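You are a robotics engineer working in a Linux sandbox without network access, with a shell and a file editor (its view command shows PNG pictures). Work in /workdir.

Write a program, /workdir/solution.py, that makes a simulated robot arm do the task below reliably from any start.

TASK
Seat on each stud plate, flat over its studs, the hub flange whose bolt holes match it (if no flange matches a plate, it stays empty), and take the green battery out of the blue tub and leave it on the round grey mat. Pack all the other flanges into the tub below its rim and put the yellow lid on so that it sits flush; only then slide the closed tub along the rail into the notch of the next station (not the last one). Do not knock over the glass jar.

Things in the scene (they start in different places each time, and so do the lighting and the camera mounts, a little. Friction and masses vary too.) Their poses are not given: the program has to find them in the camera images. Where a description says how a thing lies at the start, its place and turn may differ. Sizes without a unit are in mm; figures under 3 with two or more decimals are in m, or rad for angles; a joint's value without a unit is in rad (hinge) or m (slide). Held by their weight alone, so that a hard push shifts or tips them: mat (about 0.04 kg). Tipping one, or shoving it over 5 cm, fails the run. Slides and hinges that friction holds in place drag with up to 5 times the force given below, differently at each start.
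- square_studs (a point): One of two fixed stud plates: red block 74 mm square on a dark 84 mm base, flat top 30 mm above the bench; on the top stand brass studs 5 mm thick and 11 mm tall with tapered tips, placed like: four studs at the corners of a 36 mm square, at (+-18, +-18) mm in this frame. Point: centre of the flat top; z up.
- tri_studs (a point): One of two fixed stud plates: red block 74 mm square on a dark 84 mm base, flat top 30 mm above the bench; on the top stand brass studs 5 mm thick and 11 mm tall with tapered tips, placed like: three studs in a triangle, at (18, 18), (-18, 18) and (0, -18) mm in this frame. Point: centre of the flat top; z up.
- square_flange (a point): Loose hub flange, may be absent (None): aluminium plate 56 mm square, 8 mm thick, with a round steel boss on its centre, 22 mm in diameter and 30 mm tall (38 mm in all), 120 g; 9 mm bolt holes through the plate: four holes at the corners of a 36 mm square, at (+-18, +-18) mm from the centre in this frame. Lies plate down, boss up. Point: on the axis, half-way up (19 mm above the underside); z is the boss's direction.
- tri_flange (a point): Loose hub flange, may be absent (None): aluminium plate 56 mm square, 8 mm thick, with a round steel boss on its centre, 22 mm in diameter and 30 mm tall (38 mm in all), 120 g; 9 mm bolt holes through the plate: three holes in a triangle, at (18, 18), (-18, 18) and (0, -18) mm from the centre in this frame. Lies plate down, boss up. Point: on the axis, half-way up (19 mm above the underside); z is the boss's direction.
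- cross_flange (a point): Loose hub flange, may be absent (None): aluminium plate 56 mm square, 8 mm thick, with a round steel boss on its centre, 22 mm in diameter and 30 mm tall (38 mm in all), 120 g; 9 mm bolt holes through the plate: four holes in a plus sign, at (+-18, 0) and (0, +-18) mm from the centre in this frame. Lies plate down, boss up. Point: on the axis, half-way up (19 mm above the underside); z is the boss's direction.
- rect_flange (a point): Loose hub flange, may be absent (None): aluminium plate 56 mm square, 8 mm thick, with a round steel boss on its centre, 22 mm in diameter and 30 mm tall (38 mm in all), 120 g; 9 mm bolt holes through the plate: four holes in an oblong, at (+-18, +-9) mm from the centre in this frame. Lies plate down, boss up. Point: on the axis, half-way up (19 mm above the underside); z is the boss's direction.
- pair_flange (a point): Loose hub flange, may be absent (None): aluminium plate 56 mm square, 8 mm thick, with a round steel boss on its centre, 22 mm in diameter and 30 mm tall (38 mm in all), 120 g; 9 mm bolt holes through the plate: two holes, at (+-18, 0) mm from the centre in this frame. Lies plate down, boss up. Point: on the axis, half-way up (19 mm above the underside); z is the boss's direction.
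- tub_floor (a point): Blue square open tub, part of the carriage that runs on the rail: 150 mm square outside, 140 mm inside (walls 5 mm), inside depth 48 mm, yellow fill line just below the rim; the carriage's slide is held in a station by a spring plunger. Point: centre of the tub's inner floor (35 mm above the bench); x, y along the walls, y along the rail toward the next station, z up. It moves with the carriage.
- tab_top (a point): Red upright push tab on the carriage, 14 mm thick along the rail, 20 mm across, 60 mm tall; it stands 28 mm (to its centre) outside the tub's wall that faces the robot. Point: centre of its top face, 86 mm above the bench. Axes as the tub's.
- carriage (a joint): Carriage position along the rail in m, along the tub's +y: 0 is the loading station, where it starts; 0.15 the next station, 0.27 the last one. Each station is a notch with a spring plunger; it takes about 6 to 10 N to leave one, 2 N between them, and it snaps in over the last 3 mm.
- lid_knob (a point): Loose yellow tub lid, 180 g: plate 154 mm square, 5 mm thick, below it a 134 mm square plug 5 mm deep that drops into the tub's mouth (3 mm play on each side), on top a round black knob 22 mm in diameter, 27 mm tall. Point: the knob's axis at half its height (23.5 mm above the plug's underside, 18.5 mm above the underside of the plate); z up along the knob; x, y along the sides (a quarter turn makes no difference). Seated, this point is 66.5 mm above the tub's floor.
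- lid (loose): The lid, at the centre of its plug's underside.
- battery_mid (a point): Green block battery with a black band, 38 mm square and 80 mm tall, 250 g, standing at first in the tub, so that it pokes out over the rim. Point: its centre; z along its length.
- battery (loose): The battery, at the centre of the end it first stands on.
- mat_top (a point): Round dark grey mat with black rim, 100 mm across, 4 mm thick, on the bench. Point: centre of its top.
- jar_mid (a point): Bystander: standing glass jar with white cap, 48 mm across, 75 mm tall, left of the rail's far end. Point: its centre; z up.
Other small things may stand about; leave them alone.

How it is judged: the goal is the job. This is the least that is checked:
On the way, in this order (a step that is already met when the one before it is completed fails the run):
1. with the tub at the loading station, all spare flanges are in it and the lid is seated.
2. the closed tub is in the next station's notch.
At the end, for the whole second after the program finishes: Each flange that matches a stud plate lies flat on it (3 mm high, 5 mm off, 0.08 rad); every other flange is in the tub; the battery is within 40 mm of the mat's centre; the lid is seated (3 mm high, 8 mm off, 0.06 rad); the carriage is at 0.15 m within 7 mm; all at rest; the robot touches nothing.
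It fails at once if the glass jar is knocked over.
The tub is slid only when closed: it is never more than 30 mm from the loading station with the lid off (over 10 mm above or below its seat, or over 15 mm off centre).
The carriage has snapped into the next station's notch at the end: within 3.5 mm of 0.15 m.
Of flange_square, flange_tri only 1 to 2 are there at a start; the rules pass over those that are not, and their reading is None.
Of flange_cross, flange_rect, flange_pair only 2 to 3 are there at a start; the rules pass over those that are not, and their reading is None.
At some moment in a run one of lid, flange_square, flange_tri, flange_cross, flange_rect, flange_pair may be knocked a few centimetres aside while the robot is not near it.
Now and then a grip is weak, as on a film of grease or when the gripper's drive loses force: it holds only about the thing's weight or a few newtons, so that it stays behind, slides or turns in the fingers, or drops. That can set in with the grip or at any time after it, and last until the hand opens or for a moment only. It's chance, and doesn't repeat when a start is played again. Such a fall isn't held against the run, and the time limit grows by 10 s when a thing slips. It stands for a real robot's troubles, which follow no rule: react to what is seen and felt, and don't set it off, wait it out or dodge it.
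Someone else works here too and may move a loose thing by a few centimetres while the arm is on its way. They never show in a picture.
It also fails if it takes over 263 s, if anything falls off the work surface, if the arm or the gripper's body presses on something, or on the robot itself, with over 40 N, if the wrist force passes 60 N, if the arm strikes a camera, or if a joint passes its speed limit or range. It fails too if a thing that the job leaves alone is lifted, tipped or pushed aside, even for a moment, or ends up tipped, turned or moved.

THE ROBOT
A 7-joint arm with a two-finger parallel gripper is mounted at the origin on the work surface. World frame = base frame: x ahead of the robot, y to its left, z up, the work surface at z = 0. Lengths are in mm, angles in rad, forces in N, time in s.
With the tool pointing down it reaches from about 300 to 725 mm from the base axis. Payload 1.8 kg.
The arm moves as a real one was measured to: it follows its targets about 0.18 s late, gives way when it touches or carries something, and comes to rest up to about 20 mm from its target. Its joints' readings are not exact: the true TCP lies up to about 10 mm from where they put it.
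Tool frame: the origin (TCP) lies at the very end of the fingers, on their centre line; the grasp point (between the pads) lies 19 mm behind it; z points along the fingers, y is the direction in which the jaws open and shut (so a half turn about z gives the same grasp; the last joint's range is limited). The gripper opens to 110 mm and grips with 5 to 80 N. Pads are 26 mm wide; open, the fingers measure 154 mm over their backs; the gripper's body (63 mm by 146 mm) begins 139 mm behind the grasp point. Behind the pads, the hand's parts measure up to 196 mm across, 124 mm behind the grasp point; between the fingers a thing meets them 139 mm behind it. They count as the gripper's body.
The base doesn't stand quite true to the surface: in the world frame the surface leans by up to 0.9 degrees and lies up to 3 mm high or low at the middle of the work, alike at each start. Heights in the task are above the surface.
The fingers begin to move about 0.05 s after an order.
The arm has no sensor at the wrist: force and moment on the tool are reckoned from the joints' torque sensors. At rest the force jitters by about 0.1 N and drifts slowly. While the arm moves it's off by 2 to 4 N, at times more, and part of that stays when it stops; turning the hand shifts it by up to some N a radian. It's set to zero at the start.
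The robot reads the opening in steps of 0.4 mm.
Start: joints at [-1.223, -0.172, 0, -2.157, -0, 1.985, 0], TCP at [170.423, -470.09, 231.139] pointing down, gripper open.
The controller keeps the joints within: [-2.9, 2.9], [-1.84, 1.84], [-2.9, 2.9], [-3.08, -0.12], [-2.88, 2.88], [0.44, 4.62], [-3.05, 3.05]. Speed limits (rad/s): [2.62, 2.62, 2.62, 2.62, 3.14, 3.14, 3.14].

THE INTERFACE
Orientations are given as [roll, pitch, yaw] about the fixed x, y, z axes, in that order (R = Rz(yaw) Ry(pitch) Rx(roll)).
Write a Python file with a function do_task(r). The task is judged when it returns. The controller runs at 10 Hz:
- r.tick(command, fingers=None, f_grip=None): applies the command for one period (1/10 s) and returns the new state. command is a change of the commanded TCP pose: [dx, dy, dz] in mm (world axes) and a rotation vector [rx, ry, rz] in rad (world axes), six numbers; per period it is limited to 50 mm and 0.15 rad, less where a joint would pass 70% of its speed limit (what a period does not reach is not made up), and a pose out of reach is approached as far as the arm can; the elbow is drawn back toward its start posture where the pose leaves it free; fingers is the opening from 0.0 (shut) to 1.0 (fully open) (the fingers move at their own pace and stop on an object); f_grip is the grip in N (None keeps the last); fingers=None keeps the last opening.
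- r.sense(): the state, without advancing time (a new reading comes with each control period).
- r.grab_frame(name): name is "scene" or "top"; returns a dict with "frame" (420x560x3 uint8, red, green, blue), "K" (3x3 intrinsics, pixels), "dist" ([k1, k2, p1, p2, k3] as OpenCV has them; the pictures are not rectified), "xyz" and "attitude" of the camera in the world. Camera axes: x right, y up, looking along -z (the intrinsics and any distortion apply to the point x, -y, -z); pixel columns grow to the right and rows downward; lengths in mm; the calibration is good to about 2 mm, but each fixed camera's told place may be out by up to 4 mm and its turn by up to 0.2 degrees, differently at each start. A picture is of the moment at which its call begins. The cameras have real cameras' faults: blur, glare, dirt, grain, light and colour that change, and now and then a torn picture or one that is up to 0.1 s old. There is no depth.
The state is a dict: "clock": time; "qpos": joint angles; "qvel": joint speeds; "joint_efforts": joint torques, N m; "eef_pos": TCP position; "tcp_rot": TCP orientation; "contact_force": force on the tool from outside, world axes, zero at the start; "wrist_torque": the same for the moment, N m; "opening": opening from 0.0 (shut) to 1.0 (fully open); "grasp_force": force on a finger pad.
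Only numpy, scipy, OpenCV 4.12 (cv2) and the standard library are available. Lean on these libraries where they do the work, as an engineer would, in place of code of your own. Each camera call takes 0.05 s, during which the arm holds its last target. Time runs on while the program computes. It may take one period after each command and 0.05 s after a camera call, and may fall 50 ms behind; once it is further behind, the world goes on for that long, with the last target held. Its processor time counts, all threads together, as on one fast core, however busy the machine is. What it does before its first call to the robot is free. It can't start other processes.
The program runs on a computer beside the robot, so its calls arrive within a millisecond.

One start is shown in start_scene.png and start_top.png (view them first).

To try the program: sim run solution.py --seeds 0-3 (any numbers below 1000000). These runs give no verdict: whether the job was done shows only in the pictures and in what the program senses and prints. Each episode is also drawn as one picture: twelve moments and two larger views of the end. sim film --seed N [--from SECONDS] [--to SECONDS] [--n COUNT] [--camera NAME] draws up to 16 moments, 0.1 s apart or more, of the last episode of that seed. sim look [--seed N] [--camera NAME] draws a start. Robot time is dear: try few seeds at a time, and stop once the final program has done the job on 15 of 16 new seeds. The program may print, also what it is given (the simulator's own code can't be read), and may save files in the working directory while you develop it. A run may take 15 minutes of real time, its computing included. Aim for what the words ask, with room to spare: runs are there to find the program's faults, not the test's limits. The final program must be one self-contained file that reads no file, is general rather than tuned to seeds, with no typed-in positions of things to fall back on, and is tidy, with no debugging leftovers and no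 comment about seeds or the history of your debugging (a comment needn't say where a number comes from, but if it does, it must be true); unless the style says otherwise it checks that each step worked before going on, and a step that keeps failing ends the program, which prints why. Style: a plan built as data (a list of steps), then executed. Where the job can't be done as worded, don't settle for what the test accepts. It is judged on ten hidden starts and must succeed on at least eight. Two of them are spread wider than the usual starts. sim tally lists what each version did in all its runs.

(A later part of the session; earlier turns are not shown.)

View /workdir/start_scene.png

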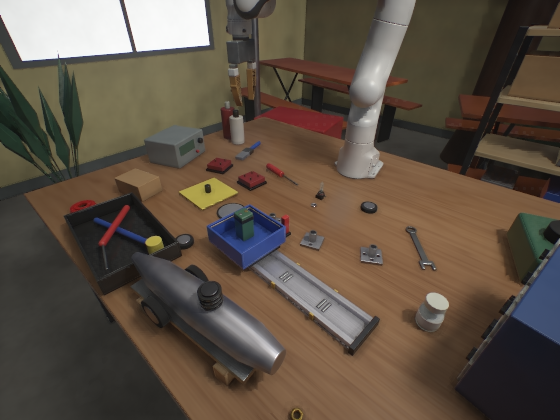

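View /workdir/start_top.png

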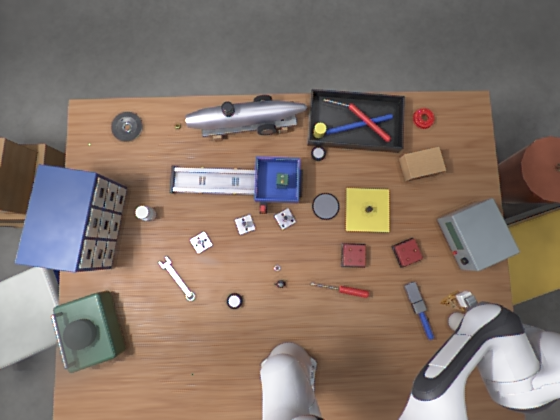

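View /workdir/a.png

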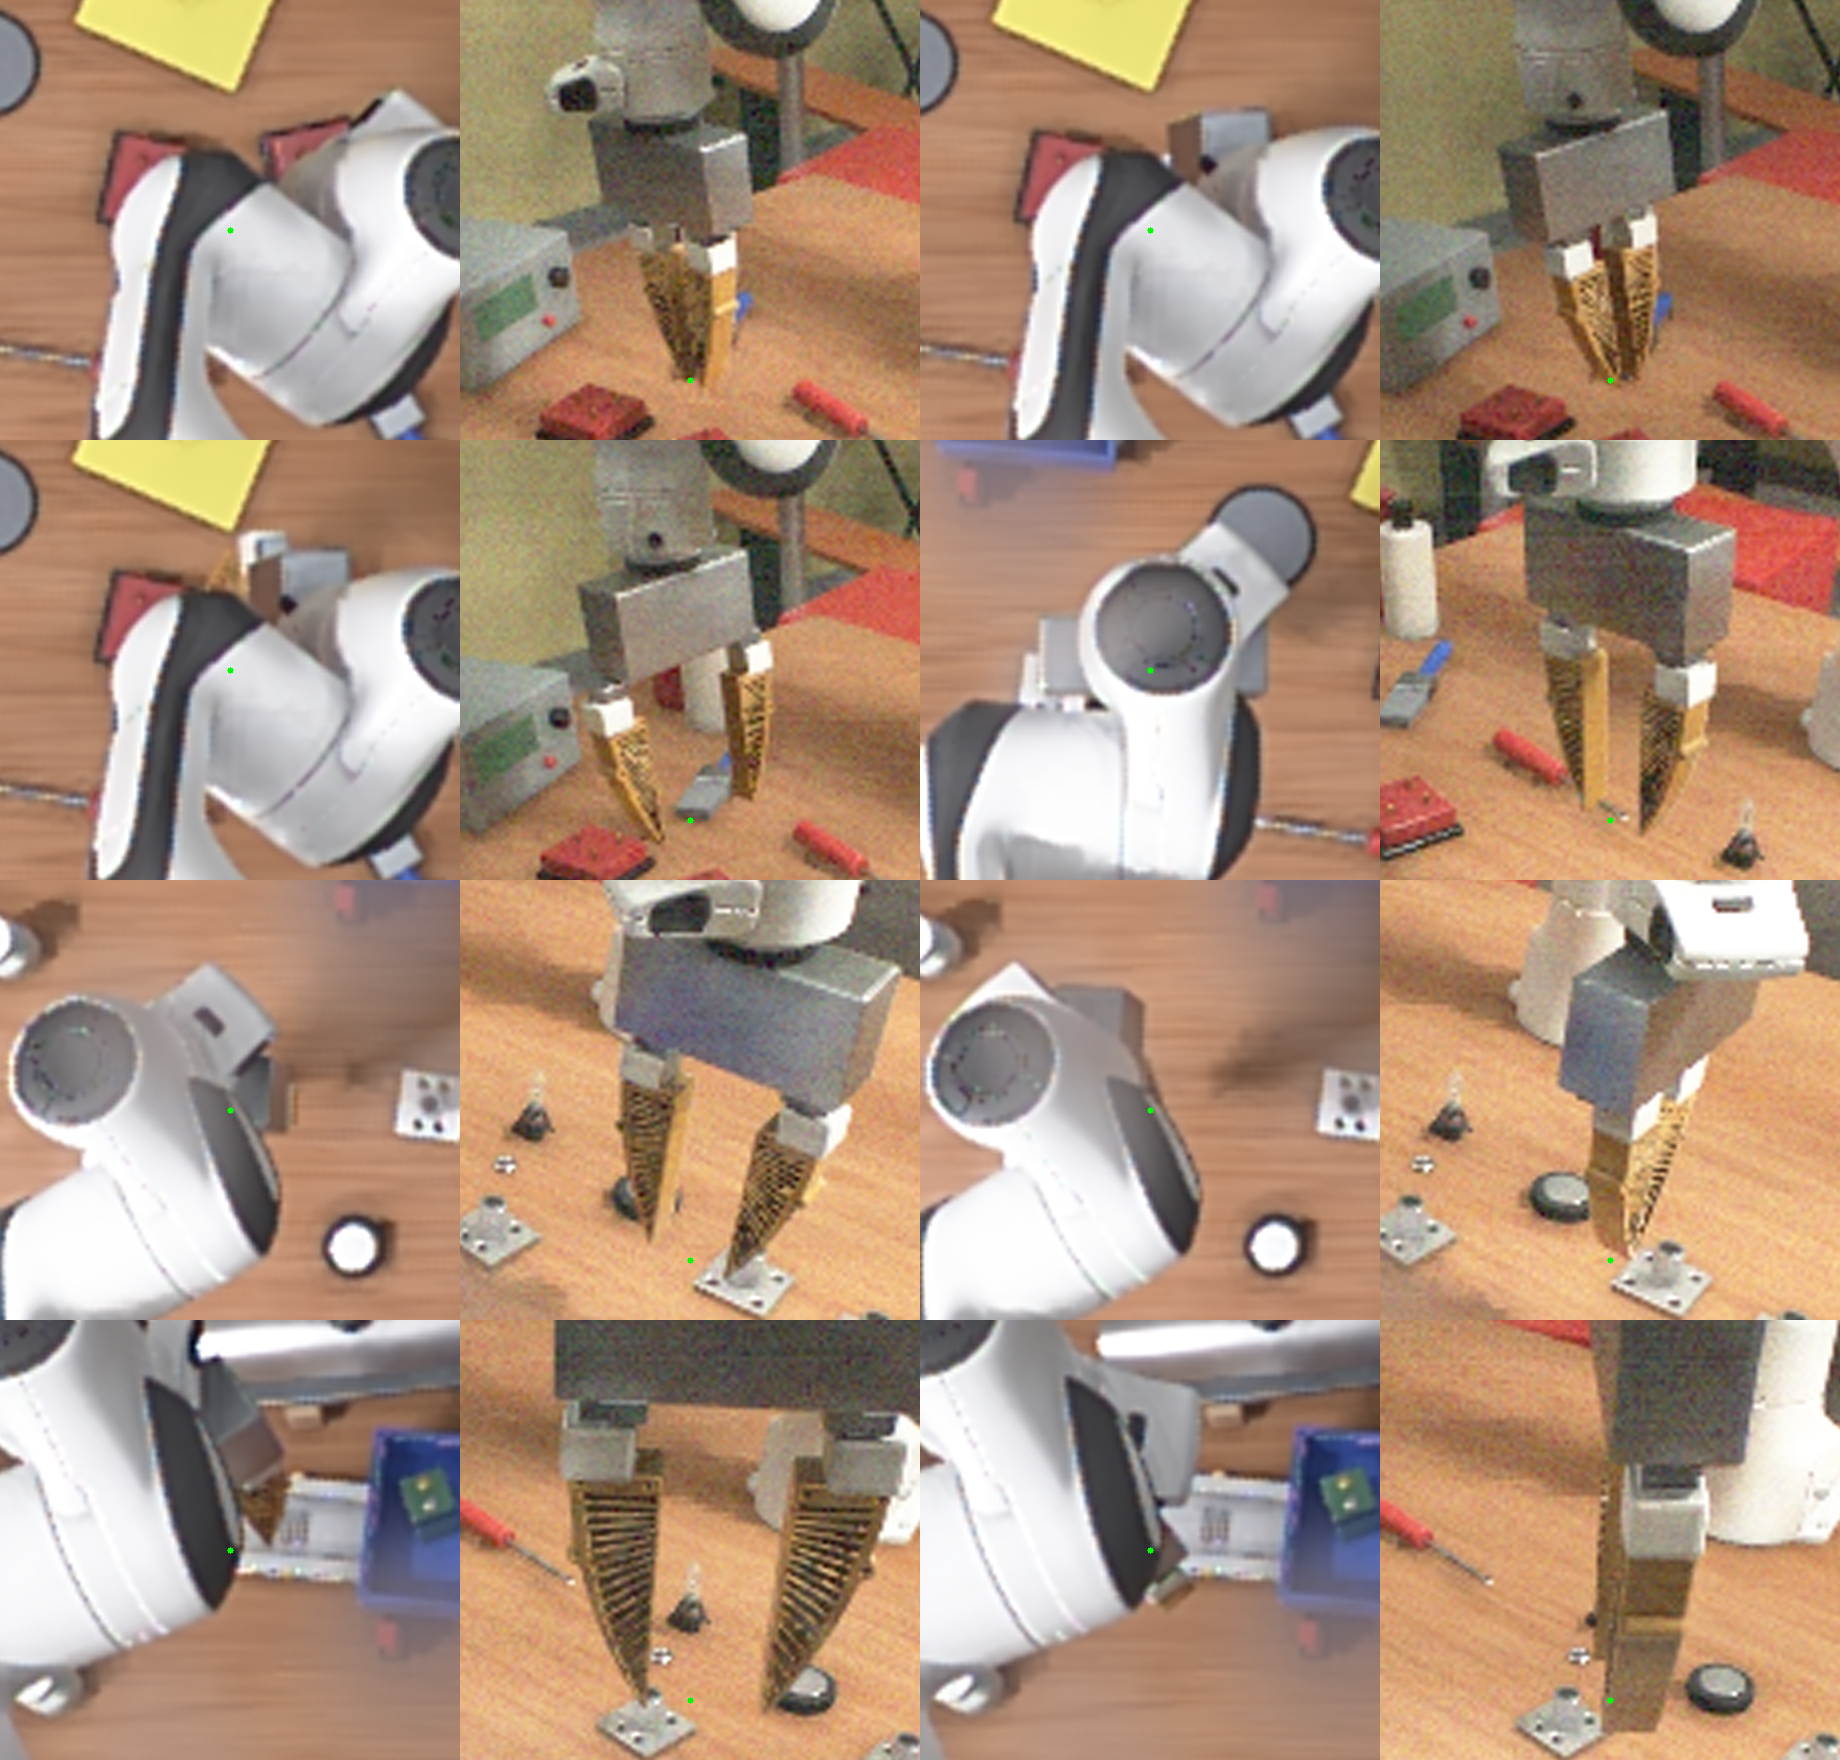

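```bash
cd /workdir; mkdir -p src; cat > src/a_vision.py <<'E'
"""Seat the matching flanges, pack the spare ones, close the tub and slide it on one station.

Things are found by drawing their known shapes into the pictures of both cameras and
moving the drawings until they agree. The same is done with the hand, which gives the
error of the joint readings. The job is a list of steps (make_plan); each step has an
action and a check on fresh pictures, and is repeated a few times if its check fails.

Lengths are in mm. Poses are in the bench frame, in which the work surface is z = 0.
"""
from collections import namedtuple
from dataclasses import dataclass, field, replace

import cv2
import numpy as np
from scipy.optimize import least_squares
from scipy.spatial.transform import Rotation

cv2.setNumThreads(1)

QUARTER = np.pi / 2
UP = np.array([0.0, 0.0, 1.0])
PATTERNS = {
    "square": [(18, 18), (-18, 18), (-18, -18), (18, -18)],
    "tri": [(18, 18), (-18, 18), (0, -18)],
    "cross": [(18, 0), (-18, 0), (0, 18), (0, -18)],
    "rect": [(18, 9), (-18, 9), (-18, -9), (18, -9)],
    "pair": [(18, 0), (-18, 0)],
}
DISTINCT_TURNS = {"square": 1, "tri": 4, "cross": 1, "rect": 2, "pair": 2}
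PLATE_TOP, STUD_HEIGHT = 30.0, 11.0
TUB_FLOOR, TUB_RIM, TAB_TOP = 35.0, 83.0, 86.0
LID_SEAT = TUB_RIM - 5.0
MAT_TOP, JAR_TOP = 4.0, 75.0
STATION = 150.0


class StepFailed(Exception):
    """An action did not work out; the message says why."""


def wrap(angle, period=2 * np.pi):
    return (angle + period / 2) % period - period / 2


def turn(rotvec):
    return cv2.Rodrigues(np.asarray(rotvec, float))[0]


def rotvec_of(rot):
    return Rotation.from_matrix(rot).as_rotvec()


def about_z(yaw):
    return turn(UP * yaw)


def yaw_of(rot):
    return np.arctan2(rot[1, 0], rot[0, 0])


def apart(a, b):
    """Horizontal distance between two points."""
    return float(np.hypot(a[0] - b[0], a[1] - b[1]))


def at_height(point, z):
    return np.array([point[0], point[1], z], float)


# ---------------------------------------------------------------- shapes

def oblong(length, width, x=0.0, y=0.0):
    return np.array([(1, 1), (-1, 1), (-1, -1), (1, -1)]) * (length / 2, width / 2) + (x, y)


def disc(diameter, x=0.0, y=0.0, corners=12):
    a = np.arange(corners) * 2 * np.pi / corners
    return np.c_[np.cos(a), np.sin(a)] * diameter / 2 + (x, y)


def level(outline, z):
    return np.c_[outline, np.full(len(outline), z)]


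class Shape:
    """Convex faces, drawn layer by layer. Faces of one paint share one unknown colour."""

    def __init__(self, faces):
        self.paints = list(dict.fromkeys(paint for _, paint, _ in faces))
        self.paint = [self.paints.index(paint) for _, paint, _ in faces]
        self.layer = np.array([layer for _, _, layer in faces])
        corners = [points for points, _, _ in faces]
        self.points = np.vstack(corners)
        self.bounds = np.cumsum([0] + [len(c) for c in corners])
        self.centres = np.array([c.mean(0) for c in corners])
        self.normals = np.array([np.cross(c[1] - c[0], c[2] - c[1]) for c in corners])


def walls(low, high, paint, layer, shades=4):
    n = len(low)
    return [(np.array([low[i], low[(i + 1) % n], high[(i + 1) % n], high[i]]),
             (paint, i * shades // n), layer) for i in range(n)]


def solid(low, high, paint, layer, shades=4):
    return walls(low, high, paint, layer, shades) + [(high, paint, layer),
                                                     (low[::-1], (paint, "under"), layer)]


def prism(outline, z0, z1, paint, layer, shades=4):
    return solid(level(outline, z0), level(outline, z1), paint, layer, shades)


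def flange_shape(holes):
    return Shape(prism(oblong(56, 56), 0, 8, "plate", 0)
                 + [(level(disc(9.5, x, y), 8), "marks", 1) for x, y in holes]
                 + prism(disc(22.4), 8, 38, "boss", 2) + [(level(disc(13), 38), "bore", 3)])


def plate_shape(studs):
    pins = [(points, "marks", 2) for x, y in studs for points, _, _ in
            prism(disc(5, x, y, 6), PLATE_TOP, PLATE_TOP + STUD_HEIGHT - 1, "", 2)]
    return Shape(prism(oblong(84, 84), 0, 8, "base", 0, 1)
                 + prism(oblong(74, 74), 8, PLATE_TOP, "plate", 1) + pins)


def tub_shape():
    outer, inner = oblong(150, 150), oblong(140, 140)
    return Shape([(level(inner, TUB_FLOOR), "floor", 0)]
                 + walls(level(inner, TUB_RIM), level(inner, TUB_FLOOR), "inside", 1)
                 + walls(level(inner, TUB_RIM - 4), level(inner, TUB_RIM - 7), "line", 2)
                 + walls(level(outer, TUB_FLOOR - 5), level(outer, TUB_RIM), "outside", 3)
                 + walls(level(outer, TUB_RIM), level(inner, TUB_RIM), "rim", 4))


FLANGES = {kind: flange_shape(holes) for kind, holes in PATTERNS.items()}
PLATES = {kind: plate_shape(PATTERNS[kind]) for kind in ("square", "tri")}
BLANK_FLANGE, BLANK_PLATE = flange_shape([]), plate_shape([])
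TUB = tub_shape()
TAB = Shape(prism(oblong(20, 14), TAB_TOP - 60, TAB_TOP, "tab", 0))
LID = Shape(prism(oblong(154, 154), 5, 10, "plate", 0) + prism(disc(22.4), 10, 37, "knob", 1, 1))
BATTERY = Shape(prism(oblong(38, 38), 0, 80, "body", 0)
                + walls(level(oblong(38, 38), 58), level(oblong(38, 38), 70), "marks", 1, 1))
MAT = Shape(prism(disc(100, corners=32), 0, MAT_TOP, "rim", 0, 1)
            + [(level(disc(90, corners=32), MAT_TOP), "mat", 1)])
JAR = Shape(prism(disc(48), 0, 62, "glass", 0) + prism(disc(44), 62, JAR_TOP, "cap", 1))


@dataclass(eq=False)
class Thing:
    shape: Shape
    pos: np.ndarray
    rot: np.ndarray = field(default_factory=lambda: np.eye(3))
    kind: str = ""
    match: float = 0.0

    @property
    def yaw(self):
        return yaw_of(self.rot)

    def point(self, local):
        return self.pos + np.asarray(local, float) @ self.rot.T

    def local(self, point):
        return (point - self.pos) @ self.rot

    def moved(self, step):
        """A copy, shifted by step[:3] and turned about its origin by step[3:]."""
        return replace(self, pos=self.pos + step[:3], rot=turn(step[3:]) @ self.rot)


# ---------------------------------------------------------------- cameras

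@dataclass
class Camera:
    K: np.ndarray
    dist: np.ndarray
    pos: np.ndarray
    rot: np.ndarray

    @classmethod
    def told(cls, frame):
        rot = Rotation.from_euler("xyz", frame["attitude"]).as_matrix() * (1, -1, -1)
        return cls(np.array(frame["K"]), np.array(frame["dist"]), np.array(frame["xyz"]), rot)

    def project(self, points):
        """Pixels of an array of points (cv2.projectPoints is too slow for whole maps)."""
        c = (points - self.pos) @ self.rot
        x, y = c[..., 0] / c[..., 2], c[..., 1] / c[..., 2]
        k1, k2, p1, p2, k3 = self.dist
        r2 = x * x + y * y
        radial = 1 + r2 * (k1 + r2 * (k2 + r2 * k3))
        u = x * radial + 2 * p1 * x * y + p2 * (r2 + 2 * x * x)
        v = y * radial + 2 * p2 * x * y + p1 * (r2 + 2 * y * y)
        return np.stack([u * self.K[0, 0] + self.K[0, 2], v * self.K[1, 1] + self.K[1, 2]], -1)

    def along_ray(self, point, z):
        """The point at height z that is seen in the same pixel as the given one."""
        ray = point - self.pos
        return self.pos + ray * (z - self.pos[2]) / ray[2]


View = namedtuple("View", "camera image")


# ---------------------------------------------------------------- fitting shapes to pictures

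class Patch:
    """The pixels on and around a thing in one view, less those that other things cover."""
    BLUR = 0.6
    SECTORS = 8

    def __init__(self, view, thing, covers=(), margin=3):
        self.camera = view.camera
        pixels = self.camera.project(thing.point(thing.shape.points))
        limit = np.array(view.image.shape[1::-1])
        self.corner = np.clip(np.floor(pixels.min(0)).astype(int) - margin - 1, 0, limit - 2)
        end = np.clip(np.ceil(pixels.max(0)).astype(int) + margin + 2, self.corner + 2, limit)
        self.w, self.h = end - self.corner
        self.zoom = int(np.clip(220 / np.sqrt(self.w * self.h), 3, 8))
        used = self.silhouette(thing, margin)
        whole = used.sum()
        for cover in covers:
            used &= ~self.silhouette(cover, 1)
        self.used = np.flatnonzero(used)
        self.visible = len(self.used) / max(whole, 1)
        crop = view.image[self.corner[1]:end[1], self.corner[0]:end[0]]
        self.colours = crop.reshape(-1, 3)[self.used].astype(float)
        cells = np.arange(self.h * self.w).reshape(self.h, self.w)
        self.cell = cells.repeat(self.zoom, 0).repeat(self.zoom, 1).ravel()
        middle = pixels.mean(0) - self.corner
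        bearing = np.arctan2(self.used // self.w - middle[1], self.used % self.w - middle[0])
        pitch = 2 * np.pi / self.SECTORS
        off = wrap(bearing[:, None] - np.arange(self.SECTORS) * pitch)
        self.sectors = np.maximum(0, 1 - np.abs(off) / pitch)

    def silhouette(self, thing, grow):
        pixels = self.camera.project(thing.point(thing.shape.points)) - self.corner
        mask = np.zeros((self.h, self.w), np.uint8)
        cv2.fillConvexPoly(mask, cv2.convexHull(np.rint(pixels).astype(np.int32)), 1)
        kernel = cv2.getStructuringElement(cv2.MORPH_ELLIPSE, (2 * grow + 1,) * 2)
        return cv2.dilate(mask, kernel) > 0

    def shares(self, thing):
        """Each pixel's share of each paint, then of each sector of the background."""
        shape = thing.shape
        pixels = self.camera.project(thing.point(shape.points)) - self.corner
        fine = np.rint(((pixels + 0.5) * self.zoom - 0.5) * 16).astype(np.int32)
        sight = thing.local(self.camera.pos) - shape.centres
        facing = (sight * shape.normals).sum(1) > 0
        canvas = np.zeros((self.h * self.zoom, self.w * self.zoom), np.uint8)
        for i in np.lexsort((-(sight ** 2).sum(1), shape.layer)):
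            if facing[i]:
                cv2.fillConvexPoly(canvas, fine[shape.bounds[i]:shape.bounds[i + 1]],
                                   shape.paint[i] + 1, cv2.LINE_8, 4)
        n = len(shape.paints) + 1
        counts = np.bincount(self.cell * n + canvas.ravel(), minlength=self.h * self.w * n)
        shares = counts.reshape(self.h, self.w, n).astype(np.float32) / self.zoom ** 2
        shares = cv2.GaussianBlur(shares, (5, 5), self.BLUR).reshape(-1, n)[self.used]
        return np.hstack([shares[:, 1:], shares[:, :1] * self.sectors])

    def explain(self, shares):
        """Robust best colours for these shares: (colours, residuals, pixel weights)."""
        weight = np.ones(len(shares))
        for _ in range(2):
            palette = weighted_solve(shares, self.colours, weight)
            residual = self.colours - shares @ palette
            size = (residual ** 2).sum(1)
            weight = 1 / (1 + size / (9 * np.median(size) + 300))
        return palette, residual, weight

    def misfit(self, thing=None):
        """Mean squared colour error of the thing's drawing, or of the background alone."""
        shares = self.sectors if thing is None else self.shares(thing)
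        return float((self.explain(shares)[1] ** 2).mean()) + 1.0


def weighted_solve(a, b, weight):
    aw = a.T * weight
    return np.linalg.solve(aw @ a + 1e-3 * np.eye(a.shape[1]), aw @ b)


def patches_of(thing, views, covers=(), margin=3):
    patches = [Patch(view, thing, covers, margin) for view in views]
    return [patch for patch in patches if patch.visible > 0.45]


SHIFT, PLANAR, RAISED, FREE = (0, 1), (0, 1, 5), (0, 1, 2, 5), (0, 1, 2, 3, 4, 5)


def fit(thing, views, free=PLANAR, covers=(), rounds=8, margin=3):
    """Gauss-Newton fit of a thing's pose; match is the share of the picture it explains."""
    radius = np.ptp(thing.shape.points[:, :2], axis=0).max() / 2
    probes = np.diag([1, 1, 1, 1 / radius, 1 / radius, 1 / radius])[list(free)]
    patches = []
    for count in range(rounds):
        patches = patches_of(thing, views, covers, margin)
        normal, gradient = 1e-2 * np.eye(len(free)), np.zeros(len(free))
        for patch in patches:
            shares = patch.shares(thing)
            palette, residual, weight = patch.explain(shares)
            slopes = np.hstack([(patch.shares(thing.moved(p)) - patch.shares(thing.moved(-p)))
                                @ palette / 2 for p in probes])
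            slopes -= shares @ weighted_solve(shares, slopes, weight)
            slopes = slopes.reshape(-1, len(free), 3)
            weight = weight / (np.average((residual ** 2).sum(1), weights=weight) + 10)
            normal += np.einsum("nic,njc->ij", slopes * weight[:, None, None], slopes)
            gradient += np.einsum("nic,nc->i", slopes, residual * weight[:, None])
        step = np.clip(np.linalg.solve(normal, gradient), -4, 4)
        thing = thing.moved(step @ probes)
        if count and np.abs(step).max() < 0.12:
            break
    matches = [1 - patch.misfit(thing) / patch.misfit() for patch in patches]
    return replace(thing, match=float(np.mean(matches)) if matches else 0.0)


def pattern_scores(thing, shapes, views, covers=()):
    """(evidence, thing) for each hole or stud pattern in each distinct turn, best first."""
    patches = patches_of(thing, views, covers, margin=1)
    blank = [patch.misfit(thing) for patch in patches]
    scores = []
    for kind, shape in shapes.items():
        for k in range(DISTINCT_TURNS[kind]):
            guess = replace(thing, shape=shape, kind=kind, rot=thing.rot @ about_z(k * QUARTER))
            evidence = sum(np.log(b / p.misfit(guess)) for b, p in zip(blank, patches))
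            scores.append((evidence, guess))
    return sorted(scores, key=lambda score: -score[0])


# ---------------------------------------------------------------- coarse search by colour

def ramp(value, low, high):
    return np.clip((value - low) / (high - low), 0, 1)


def colour_score(image, colour):
    """How much each pixel looks like the named colour, from 0 to 1."""
    r, g, b = cv2.split(image.astype(np.float32) + 8)
    if colour == "blue":
        return ramp((b - np.maximum(r, g)) / b, 0.08, 0.25)
    if colour == "green":
        return ramp((g - r) / g, 0.02, 0.15) * ramp((g - b) / g, -0.08, 0.04)
    if colour == "yellow":
        return ramp((g - b) / g, 0.12, 0.3) * ramp((g - b) / (np.abs(r - b) + 1), 0.6, 0.8)
    if colour == "red":
        return ramp((r - g) / r, 0.15, 0.35) * ramp((g - b) / (np.abs(r - b) + 1), 0.25, 0.12)
    grey = ramp(np.abs(r - b) / np.maximum(r, b), 0.28, 0.1)
    return grey * (ramp(g, 130, 200) if colour == "white" else ramp(g, 50, 90))


class Map:
    """A square grid over a part of the bench, onto which pictures are laid."""
    CELL = 3.0

    def __init__(self, centre=(470, 0), reach=(330, 660)):
        axes = [np.arange(c - r, c + r, self.CELL) for c, r in zip(centre, reach)]
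        self.xy = np.stack(np.meshgrid(*axes, indexing="ij"), -1)

    def lay(self, view, z):
        points = np.dstack([self.xy, np.full(self.xy.shape[:2], z)])
        pixels = view.camera.project(points).astype(np.float32)
        return cv2.remap(view.image, pixels, None, cv2.INTER_LINEAR)

    def colour(self, view, z, colour):
        return colour_score(self.lay(view, z), colour)

    def stamp(self, outline, size):
        canvas = np.zeros((size * 4, size * 4), np.float32)
        corners = (outline[:, ::-1] / self.CELL + size / 2) * 4 - 0.5
        cv2.fillConvexPoly(canvas, np.rint(corners).astype(np.int32), 1.0)
        return cv2.resize(canvas, (size, size), interpolation=cv2.INTER_AREA)

    def response(self, score, outline, border=10.0):
        """Mean score inside the outline less the mean in a border around it."""
        radius = np.linalg.norm(outline, axis=1).max()
        size = 2 * int((radius + 1.5 * border) / self.CELL + 1) + 1
        inside = self.stamp(outline, size)
        around = self.stamp(outline * (1 + 1.4 * border / radius), size) - inside
        return cv2.filter2D(score, -1, inside / inside.sum() - around / around.sum())

    def search(self, score, outline, period=QUARTER, count=1, least=0.25):
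        """The best places for an outline: a list of (strength, position, rotation)."""
        yaws = np.arange(0, period - 1e-6, QUARTER / 7) if period else [0.0]
        stack = np.array([self.response(score, outline @ about_z(a)[:2, :2].T) for a in yaws])
        best, found = stack.max(0), []
        while len(found) < count and best.max() > least:
            i, j = np.unravel_index(best.argmax(), best.shape)
            found.append((float(best[i, j]), at_height(self.xy[i, j], 0),
                          about_z(yaws[stack[:, i, j].argmax()])))
            cv2.circle(best, (int(j), int(i)), int(1.5 * outline.max() / self.CELL), 0, -1)
        return found
E
cat > t1.py <<'E'
exec(open('src/a_vision.py').read())
import pickle,time
np.set_printoptions(precision=2,suppress=True,linewidth=200)
def tile(view,t,size=230):
    px=view.camera.project(t.point(t.shape.points));c=(px.min(0)+px.max(0))/2;k=size/(np.ptp(px,axis=0).max()+10)
    o=cv2.warpAffine(view.image.astype(np.uint8),np.array([[k,0,size/2-k*c[0]],[0,k,size/2-k*c[1]]]),(size,size),flags=cv2.INTER_CUBIC)
    s=t.shape;f=((t.local(view.camera.pos)-s.centres)*s.normals).sum(1)>0
    for i in np.flatnonzero(f): cv2.polylines(o,[np.rint(((px[s.bounds[i]:s.bounds[i+1]]-c)*k+size/2)*16).astype(np.int32)],True,(0,255,0),1,cv2.LINE_8,4)
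    return o
def sheet(T,n,name='a.png'):
    T=T+[T[0]*0]*(-len(T)%n);cv2.imwrite(name,np.vstack([np.hstack(T[i:i+n]) for i in range(0,len(T),n)])[...,::-1])
if __name__=='__main__':
  T=[]
  for s in range(6):
    d=pickle.load(open(f'd/s{s}.pkl','rb'))
    V=[View(Camera.told(d[c][0]),np.median([f['frame'] for f in d[c][:7]],0).astype(np.uint8)) for c in('top','scene')]
    M=Map();t0=time.time()
    for nm,sh,col,z,z0,ol,n in [('tub',TUB,'blue',83,0,150,1),('lid',LID,'yellow',10,0,154,1),('bat',BATTERY,'green',115,35,38,1),('pl',BLANK_PLATE,'red',30,0,74,2),('fl',BLANK_FLANGE,'grey',8,0,56,7)]:
        for st,p,R in M.search(M.colour(V[0],z,col),oblong(ol,ol),count=n):
            a=fit(Thing(sh,p+UP*z0,R),V[:1]);b=fit(a,V[1:],rounds=14)
            ex=''
            if nm in('pl','fl'):
                for t,v in((a,V[0]),(b,V[1])): ex+=str([(g.kind,round(float(e),2),round(float(g.yaw),1)) for e,g in pattern_scores(t,PLATES if nm=='pl' else FLANGES,[v])[:2]])
            print(s,nm,round(st,2),a.pos[:2],(b.pos-a.pos)[:2],'%.3f %.3f m %.2f %.2f'%(a.yaw,b.yaw-a.yaw,a.match,b.match),ex)
            if s in(1,3) : T+=[tile(V[0],a),tile(V[1],b)]
    print(time.time()-t0)
  sheet(T,8)
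E
OMP_NUM_THREADS=1 python3 t1.py
```

View /workdir/a.png

```text
0 tub 0.61 [687.88  95.27] [-9.63 -4.08] -0.104 0.010 m 0.51 0.61 
0 lid 0.86 [ 625.21 -284.6 ] [-7.12 -0.32] 1.146 -0.010 m 0.93 0.91 
0 bat 0.66 [702.08 116.65] [-10.42  -6.12] 0.368 -0.019 m 0.73 0.71 
0 pl 0.71 [ 438.88 -245.52] [-5.04 -1.88] 1.319 0.016 m 0.88 0.67 [('tri', 0.02, -1.8), ('square', 0.02, 1.3)][('square', 0.05, 1.3), ('tri', 0.02, 1.3)]
0 pl 0.7 [ 450.85 -390.75] [-5.97 -5.07] 0.202 0.009 m 0.78 0.90 [('tri', 0.03, 0.2), ('square', 0.01, 0.2)][('tri', 0.09, 0.2), ('square', 0.03, 0.2)]
0 fl 0.8 [417.56  83.8 ] [-10.1   -4.78] 1.447 -0.011 m 0.61 0.59 [('rect', 0.72, 3.0), ('tri', 0.02, 1.4)][('rect', 0.41, 3.0), ('tri', 0.02, -0.1)]
0 fl 0.79 [335.33 261.85] [-11.65  -4.98] 0.023 0.010 m 0.77 0.58 [('square', 0.55, 0.0), ('tri', 0.21, -3.1)][('square', 0.28, 0.0), ('tri', 0.16, -1.5)]
0 fl 0.7 [563.21 480.83] [10.45 -4.4 ] 1.354 0.026 m 0.68 0.09 [('rect', 0.09, 2.9), ('pair', 0.06, 2.9)][('rect', 0.05, 3.0), ('pair', 0.04, 3.0)]
0 fl 0.63 [348.4  361.61] [-12.46  -5.13] -0.004 0.018 m 0.78 0.67 [('pair', 0.25, -0.0), ('cross', 0.16, -0.0)][('pair', 0.16, 0.0), ('cross', 0.13, 0.0)]
0 fl 0.61 [ 202.24 -616.98] [-1.96  8.44] 0.448 0.367 m 0.55 0.29 [('rect', 0.18, 2.0), ('pair', 0.06, 0.4)][('square', 0.03, 0.8), ('pair', 0.02, 0.8)]
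0 fl 0.59 [ 289.96 -421.25] [-10.85  -2.33] 0.712 -0.266 m 0.36 0.62 [('rect', 0.14, 0.7), ('pair', 0.05, 0.7)][('rect', 0.04, 2.0), ('pair', 0.03, 0.4)]
0 fl 0.57 [ 243.58 -444.62] [17.14  8.97] 0.504 -0.105 m 0.60 0.51 [('square', 0.03, 0.5), ('rect', 0.02, 0.5)][('square', 0.06, 0.4), ('tri', 0.05, 2.0)]
1.0511972904205322
1 tub 0.51 [692.39  48.16] [ 7.58 -1.66] 0.088 0.001 m 0.57 0.47 
1 lid 0.73 [ 536.38 -276.3 ] [9.4  2.23] 1.285 -0.003 m 0.90 0.94 
1 bat 0.56 [701.46  63.08] [ 4.62 -4.49] 0.873 -0.025 m 0.80 0.80 
1 pl 0.69 [ 363.47 -373.39] [10.13 -0.09] -0.015 -0.008 m 0.82 0.68 [('tri', 0.03, -0.0), ('square', 0.01, -0.0)][('tri', 0.03, -0.0), ('square', 0.01, -0.0)]
1 pl 0.64 [ 360.31 -223.74] [ 8.83 -1.77] 1.215 -0.015 m 0.77 0.71 [('tri', 0.02, 2.8), ('tri', 0.02, -0.4)][('square', 0.06, 1.2), ('tri', 0.04, 1.2)]
1 fl 0.81 [437.78 276.08] [ 4.79 -4.64] 0.009 -0.009 m 0.62 0.50 [('cross', 0.64, 0.0), ('pair', 0.33, 0.0)][('cross', 0.57, -0.0), ('pair', 0.27, 1.6)]
1 fl 0.75 [517.07 372.22] [-0.03 -2.88] 0.923 -0.077 m 0.75 0.14 [('cross', 0.04, 0.9), ('rect', 0.03, 0.9)][('tri', 0.03, -2.3), ('rect', 0.02, 2.4)]
1 fl 0.74 [442.89 152.07] [ 6.36 -5.11] 1.417 -0.013 m 0.63 0.66 [('tri', 0.65, 3.0), ('square', 0.12, 1.4)][('tri', 0.21, 3.0), ('cross', 0.07, 1.4)]
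1 fl 0.72 [476.03 450.79] [ 2.89 -6.94] 0.463 -0.010 m 0.50 0.65 [('square', 0.34, 0.5), ('tri', 0.16, -2.7)][('square', 1.11, 0.5), ('tri', 0.61, -1.1)]
1 fl 0.7 [528.03  22.74] [ 5.89 -5.02] 1.079 -0.031 m 0.56 0.19 [('rect', 1.04, 2.6), ('pair', 0.07, 2.6)][('pair', 0.05, 1.0), ('rect', 0.04, 1.0)]
1 fl 0.6 [266.18 207.18] [ 6.68 -6.39] 0.458 -0.110 m 0.37 0.59 [('cross', 0.15, 0.5), ('square', 0.12, 0.5)][('tri', 0.09, -1.2), ('pair', 0.05, 1.9)]
1 fl 0.57 [ 197.09 -611.84] [ -0.85 -14.69] 0.312 0.364 m 0.56 0.68 [('tri', 0.11, -2.8), ('pair', 0.08, 1.9)][('pair', 0.04, 2.2), ('cross', 0.03, 0.7)]
1.0796563625335693
2 tub 0.68 [653.26  18.51] [-5.62  6.15] -0.078 -0.002 m 0.63 0.58 
2 lid 0.78 [ 630.24 -296.27] [-0.35 11.76] 1.440 0.000 m 0.90 0.94 
2 bat 0.62 [650.98   5.06] [-4.59  2.11] 0.119 -0.026 m 0.68 0.59 
2 pl 0.7 [ 387.57 -404.28] [-0.05  8.68] 1.444 -0.017 m 0.69 0.88 [('square', 0.02, 1.4), ('tri', 0.01, -1.7)][('square', 0.11, 1.4), ('tri', 0.03, -1.7)]
2 pl 0.67 [ 440.58 -271.55] [-1.16  5.23] 0.476 -0.003 m 0.87 0.81 [('square', 0.01, 0.5), ('tri', 0.0, -2.7)][('tri', 0.06, 0.5), ('square', 0.03, 0.5)]
2 fl 0.86 [425.63  -4.03] [-1.35  5.16] 1.131 0.004 m 0.67 0.67 [('cross', 0.48, 1.1), ('pair', 0.37, 2.7)][('pair', 0.29, 2.7), ('cross', 0.18, 1.1)]
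2 fl 0.84 [439.81 169.67] [-3.01  3.8 ] 0.294 0.000 m 0.57 0.56 [('square', 0.49, 0.3), ('tri', 0.16, 0.3)][('square', 0.57, 0.3), ('tri', 0.26, 0.3)]
2 fl 0.84 [288.28 353.55] [-2.59  2.  ] 0.070 0.053 m 0.60 0.74 [('tri', 0.43, 1.6), ('square', 0.06, 0.1)][('tri', 0.18, 1.7), ('tri', 0.08, -1.4)]
2 fl 0.83 [374.97 284.64] [-2.86  2.46] 0.241 0.005 m 0.57 0.64 [('cross', 0.61, 0.2), ('pair', 0.24, 0.2)][('cross', 0.27, 0.2), ('pair', 0.21, 1.8)]
2 fl 0.71 [537.62 412.99] [-9.2 -2. ] 0.644 -0.071 m 0.72 0.57 [('cross', 0.11, 0.6), ('tri', 0.09, 2.2)][('tri', 0.04, 2.1), ('rect', 0.03, 0.6)]
2 fl 0.56 [ 260.34 -361.36] [-6.43  8.6 ] 0.718 -0.127 m 0.44 0.62 [('rect', 0.15, 0.7), ('pair', 0.05, 0.7)][('rect', 0.11, 0.6), ('pair', 0.02, 0.6)]
2 fl 0.54 [ 208.47 -624.9 ] [-9.28  6.8 ] 0.426 -0.639 m 0.52 0.32 [('rect', 0.12, 2.0), ('tri', 0.03, 0.4)][('rect', 0.01, -0.2), ('pair', 0.0, -0.2)]
0.9027361869812012
3 tub 0.72 [681.26  36.8 ] [0.04 3.46] 0.015 -0.001 m 0.62 0.56 
3 lid 0.84 [ 577.05 -190.61] [2.89 5.09] 1.403 0.006 m 0.92 0.82 
3 bat 0.64 [675.03  34.08] [-2.52 -0.09] 0.873 0.057 m 0.73 0.52 
3 pl 0.61 [ 355.74 -257.06] [0.27 2.36] 1.328 -0.001 m 0.86 0.89 [('tri', 0.03, -0.2), ('square', 0.02, 1.3)][('tri', 0.18, -0.2), ('square', 0.05, 1.3)]
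3 pl 0.58 [ 418.21 -427.54] [1.14 1.11] 0.232 -0.003 m 0.91 0.91 [('square', 0.29, 0.2), ('tri', 0.1, 1.8)][('square', 0.19, 0.2), ('tri', 0.07, -2.9)]
3 fl 0.79 [354.12 265.5 ] [0.31 2.57] -0.107 0.038 m 0.49 0.62 [('square', 0.75, -0.1), ('tri', 0.22, 1.5)][('square', 0.28, -0.1), ('tri', 0.11, -0.1)]
3 fl 0.79 [543.64 -37.13] [0.36 1.24] 1.177 -0.221 m 0.73 0.17 [('cross', 1.11, 1.2), ('pair', 0.6, 1.2)][('tri', 0.04, -2.2), ('tri', 0.02, 2.5)]
3 fl 0.73 [460.95 210.09] [0.47 1.81] 0.469 0.011 m 0.53 0.54 [('rect', 1.11, 0.5), ('pair', 0.06, 0.5)][('rect', 0.27, 0.5), ('tri', 0.02, 2.1)]
3 fl 0.67 [431.33 552.07] [ 7.23 -6.28] 1.333 -0.202 m 0.75 -0.75 [('pair', 0.12, 2.9), ('cross', 0.07, 1.3)][('rect', 0.02, 2.7), ('rect', 0.01, 1.1)]
3 fl 0.63 [464.97 360.13] [-0.54  0.96] 0.760 0.007 m 0.74 0.69 [('pair', 1.19, 0.8), ('cross', 0.33, 0.8)][('pair', 0.23, 0.8), ('cross', 0.15, 0.8)]
3 fl 0.6 [ 277.73 -365.01] [2.58 3.84] 0.701 0.053 m 0.41 0.65 [('rect', 0.11, 0.7), ('pair', 0.05, 0.7)][('tri', 0.1, -0.8), ('tri', 0.05, 2.3)]
3 fl 0.6 [ 199.63 -621.98] [10.05 12.31] 0.426 0.208 m 0.62 0.17 [('rect', 0.07, 2.0), ('tri', 0.03, 0.4)][('tri', 0.01, -2.5), ('tri', 0.01, 0.6)]
0.9695892333984375
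4 tub 0.72 [641.99 102.11] [ 1.61 -0.61] -0.074 -0.007 m 0.63 0.60 
4 lid 0.88 [ 594.1  -285.77] [4.79 1.08] 0.668 0.003 m 0.91 0.93 
4 bat 0.61 [635.8   93.82] [-0.33 -0.69] 1.187 0.018 m 0.71 0.64 
4 pl 0.7 [ 302.55 -297.95] [ 4.33 -0.16] 1.178 -0.014 m 0.87 0.81 [('square', 0.14, 1.2), ('tri', 0.05, 2.7)][('square', 0.22, 1.2), ('tri', 0.08, -2.0)]
4 pl 0.68 [ 423.3  -384.05] [ 5.95 -1.33] 0.193 0.002 m 0.88 0.80 [('tri', 0.08, 0.2), ('square', 0.02, 0.2)][('tri', 0.09, 0.2), ('square', 0.03, 0.2)]
4 fl 0.85 [336.23 263.21] [-3.03 -0.23] 1.321 -0.000 m 0.71 0.78 [('pair', 0.57, 2.9), ('cross', 0.28, 1.3)][('pair', 0.23, 2.9), ('tri', 0.11, 1.3)]
4 fl 0.85 [532.32 365.16] [-3.46  1.13] 0.701 0.040 m 0.66 0.65 [('square', 0.86, 0.7), ('tri', 0.21, 2.3)][('square', 0.85, 0.7), ('tri', 0.58, -0.8)]
4 fl 0.83 [400.15 183.29] [-2.36 -0.93] 1.095 0.031 m 0.65 0.68 [('rect', 0.69, 2.7), ('rect', 0.04, 1.1)][('rect', 0.92, 2.7), ('pair', 0.03, 2.7)]
4 fl 0.81 [459.92  70.32] [-1.42 -0.7 ] 0.934 0.009 m 0.77 0.67 [('tri', 0.95, 0.9), ('pair', 0.14, 2.5)][('tri', 0.42, 0.9), ('tri', 0.06, -0.6)]
4 fl 0.81 [436.73 317.5 ] [-2.12 -0.41] 0.172 0.003 m 0.62 0.66 [('cross', 0.98, 0.2), ('pair', 0.53, 0.2)][('cross', 0.66, 0.2), ('pair', 0.34, 1.7)]
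4 fl 0.73 [416.   439.36] [-3.6  -6.94] 0.503 -0.096 m 0.64 0.08 [('square', 0.06, 0.5), ('pair', 0.03, 0.5)][('tri', 0.05, -1.2), ('pair', 0.03, 0.4)]
4 fl 0.6 [ 197.83 -620.14] [1.03 5.4 ] 0.404 -0.541 m 0.27 0.50 [('rect', 0.16, 2.0), ('pair', 0.1, 2.0)][('tri', 0.03, 1.4), ('tri', 0.02, -1.7)]
0.8164510726928711
5 tub 0.63 [586.72 -81.31] [ 4.08 -0.62] -0.043 0.012 m 0.52 0.53 
5 lid 0.86 [ 606.35 -299.79] [ 5.27 -1.87] 1.342 0.008 m 0.93 0.55 
5 bat 0.59 [623.41 -72.26] [ 1.1 -4.1] 1.287 0.017 m 0.75 0.48 
5 pl 0.75 [ 378.41 -218.29] [ 4.23 -4.36] 0.212 0.006 m 0.79 0.79 [('square', 0.05, 0.2), ('tri', 0.02, 1.8)][('square', 0.14, 0.2), ('tri', 0.07, -1.4)]
5 pl 0.67 [ 386.8  -377.96] [ 3.42 -7.85] 0.445 0.026 m 0.87 0.83 [('tri', 0.16, 0.4), ('square', 0.06, 0.4)][('tri', 0.07, 0.5), ('square', 0.01, 0.5)]
5 fl 0.6 [248.73 172.96] [-2.26 -5.55] 1.330 0.285 m 0.42 0.61 [('cross', 0.13, 1.3), ('square', 0.12, 1.3)][('tri', 0.11, -1.5), ('pair', 0.07, 1.6)]
5 fl 0.51 [ 198.2  -623.41] [-0.16 -1.37] 0.428 0.469 m 0.63 0.32 [('rect', 0.07, 2.0), ('pair', 0.04, 0.4)][('pair', 0.05, 0.9), ('pair', 0.03, 2.5)]
5 fl 0.5 [572.8   26.68] [-0.3   4.37] -0.009 -0.068 m 0.69 0.35 [('tri', 0.02, -1.6), ('rect', 0.02, -0.0)][('rect', 0.06, 1.5), ('pair', 0.01, -0.1)]
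5 fl 0.47 [ 221.51 -406.28] [-13.25 -17.82] 0.204 -0.267 m 0.55 0.35 [('tri', 0.05, 0.2), ('rect', 0.04, 0.2)][('tri', 0.07, -1.6), ('tri', 0.06, -0.1)]
5 fl 0.46 [ 730.76 -130.26] [ 3.68 -1.93] -0.009 0.299 m 0.63 0.60 [('pair', 0.07, 1.6), ('cross', 0.05, -0.0)][('cross', 0.03, 0.3), ('pair', 0.03, 0.3)]
5 fl 0.43 [ 460.16 -579.07] [2.68 4.71] 0.462 -0.214 m 0.51 0.56 [('tri', 0.03, -1.1), ('pair', 0.03, 0.5)][('tri', 0.02, -2.9), ('tri', 0.01, 0.2)]
5 fl 0.43 [489.72 179.32] [-0.32 -0.87] 1.297 -0.009 m 0.60 0.44 [('square', 0.55, 1.3), ('tri', 0.2, 2.9)][('square', 0.35, 1.3), ('tri', 0.21, -1.9)]
0.9346168041229248
```

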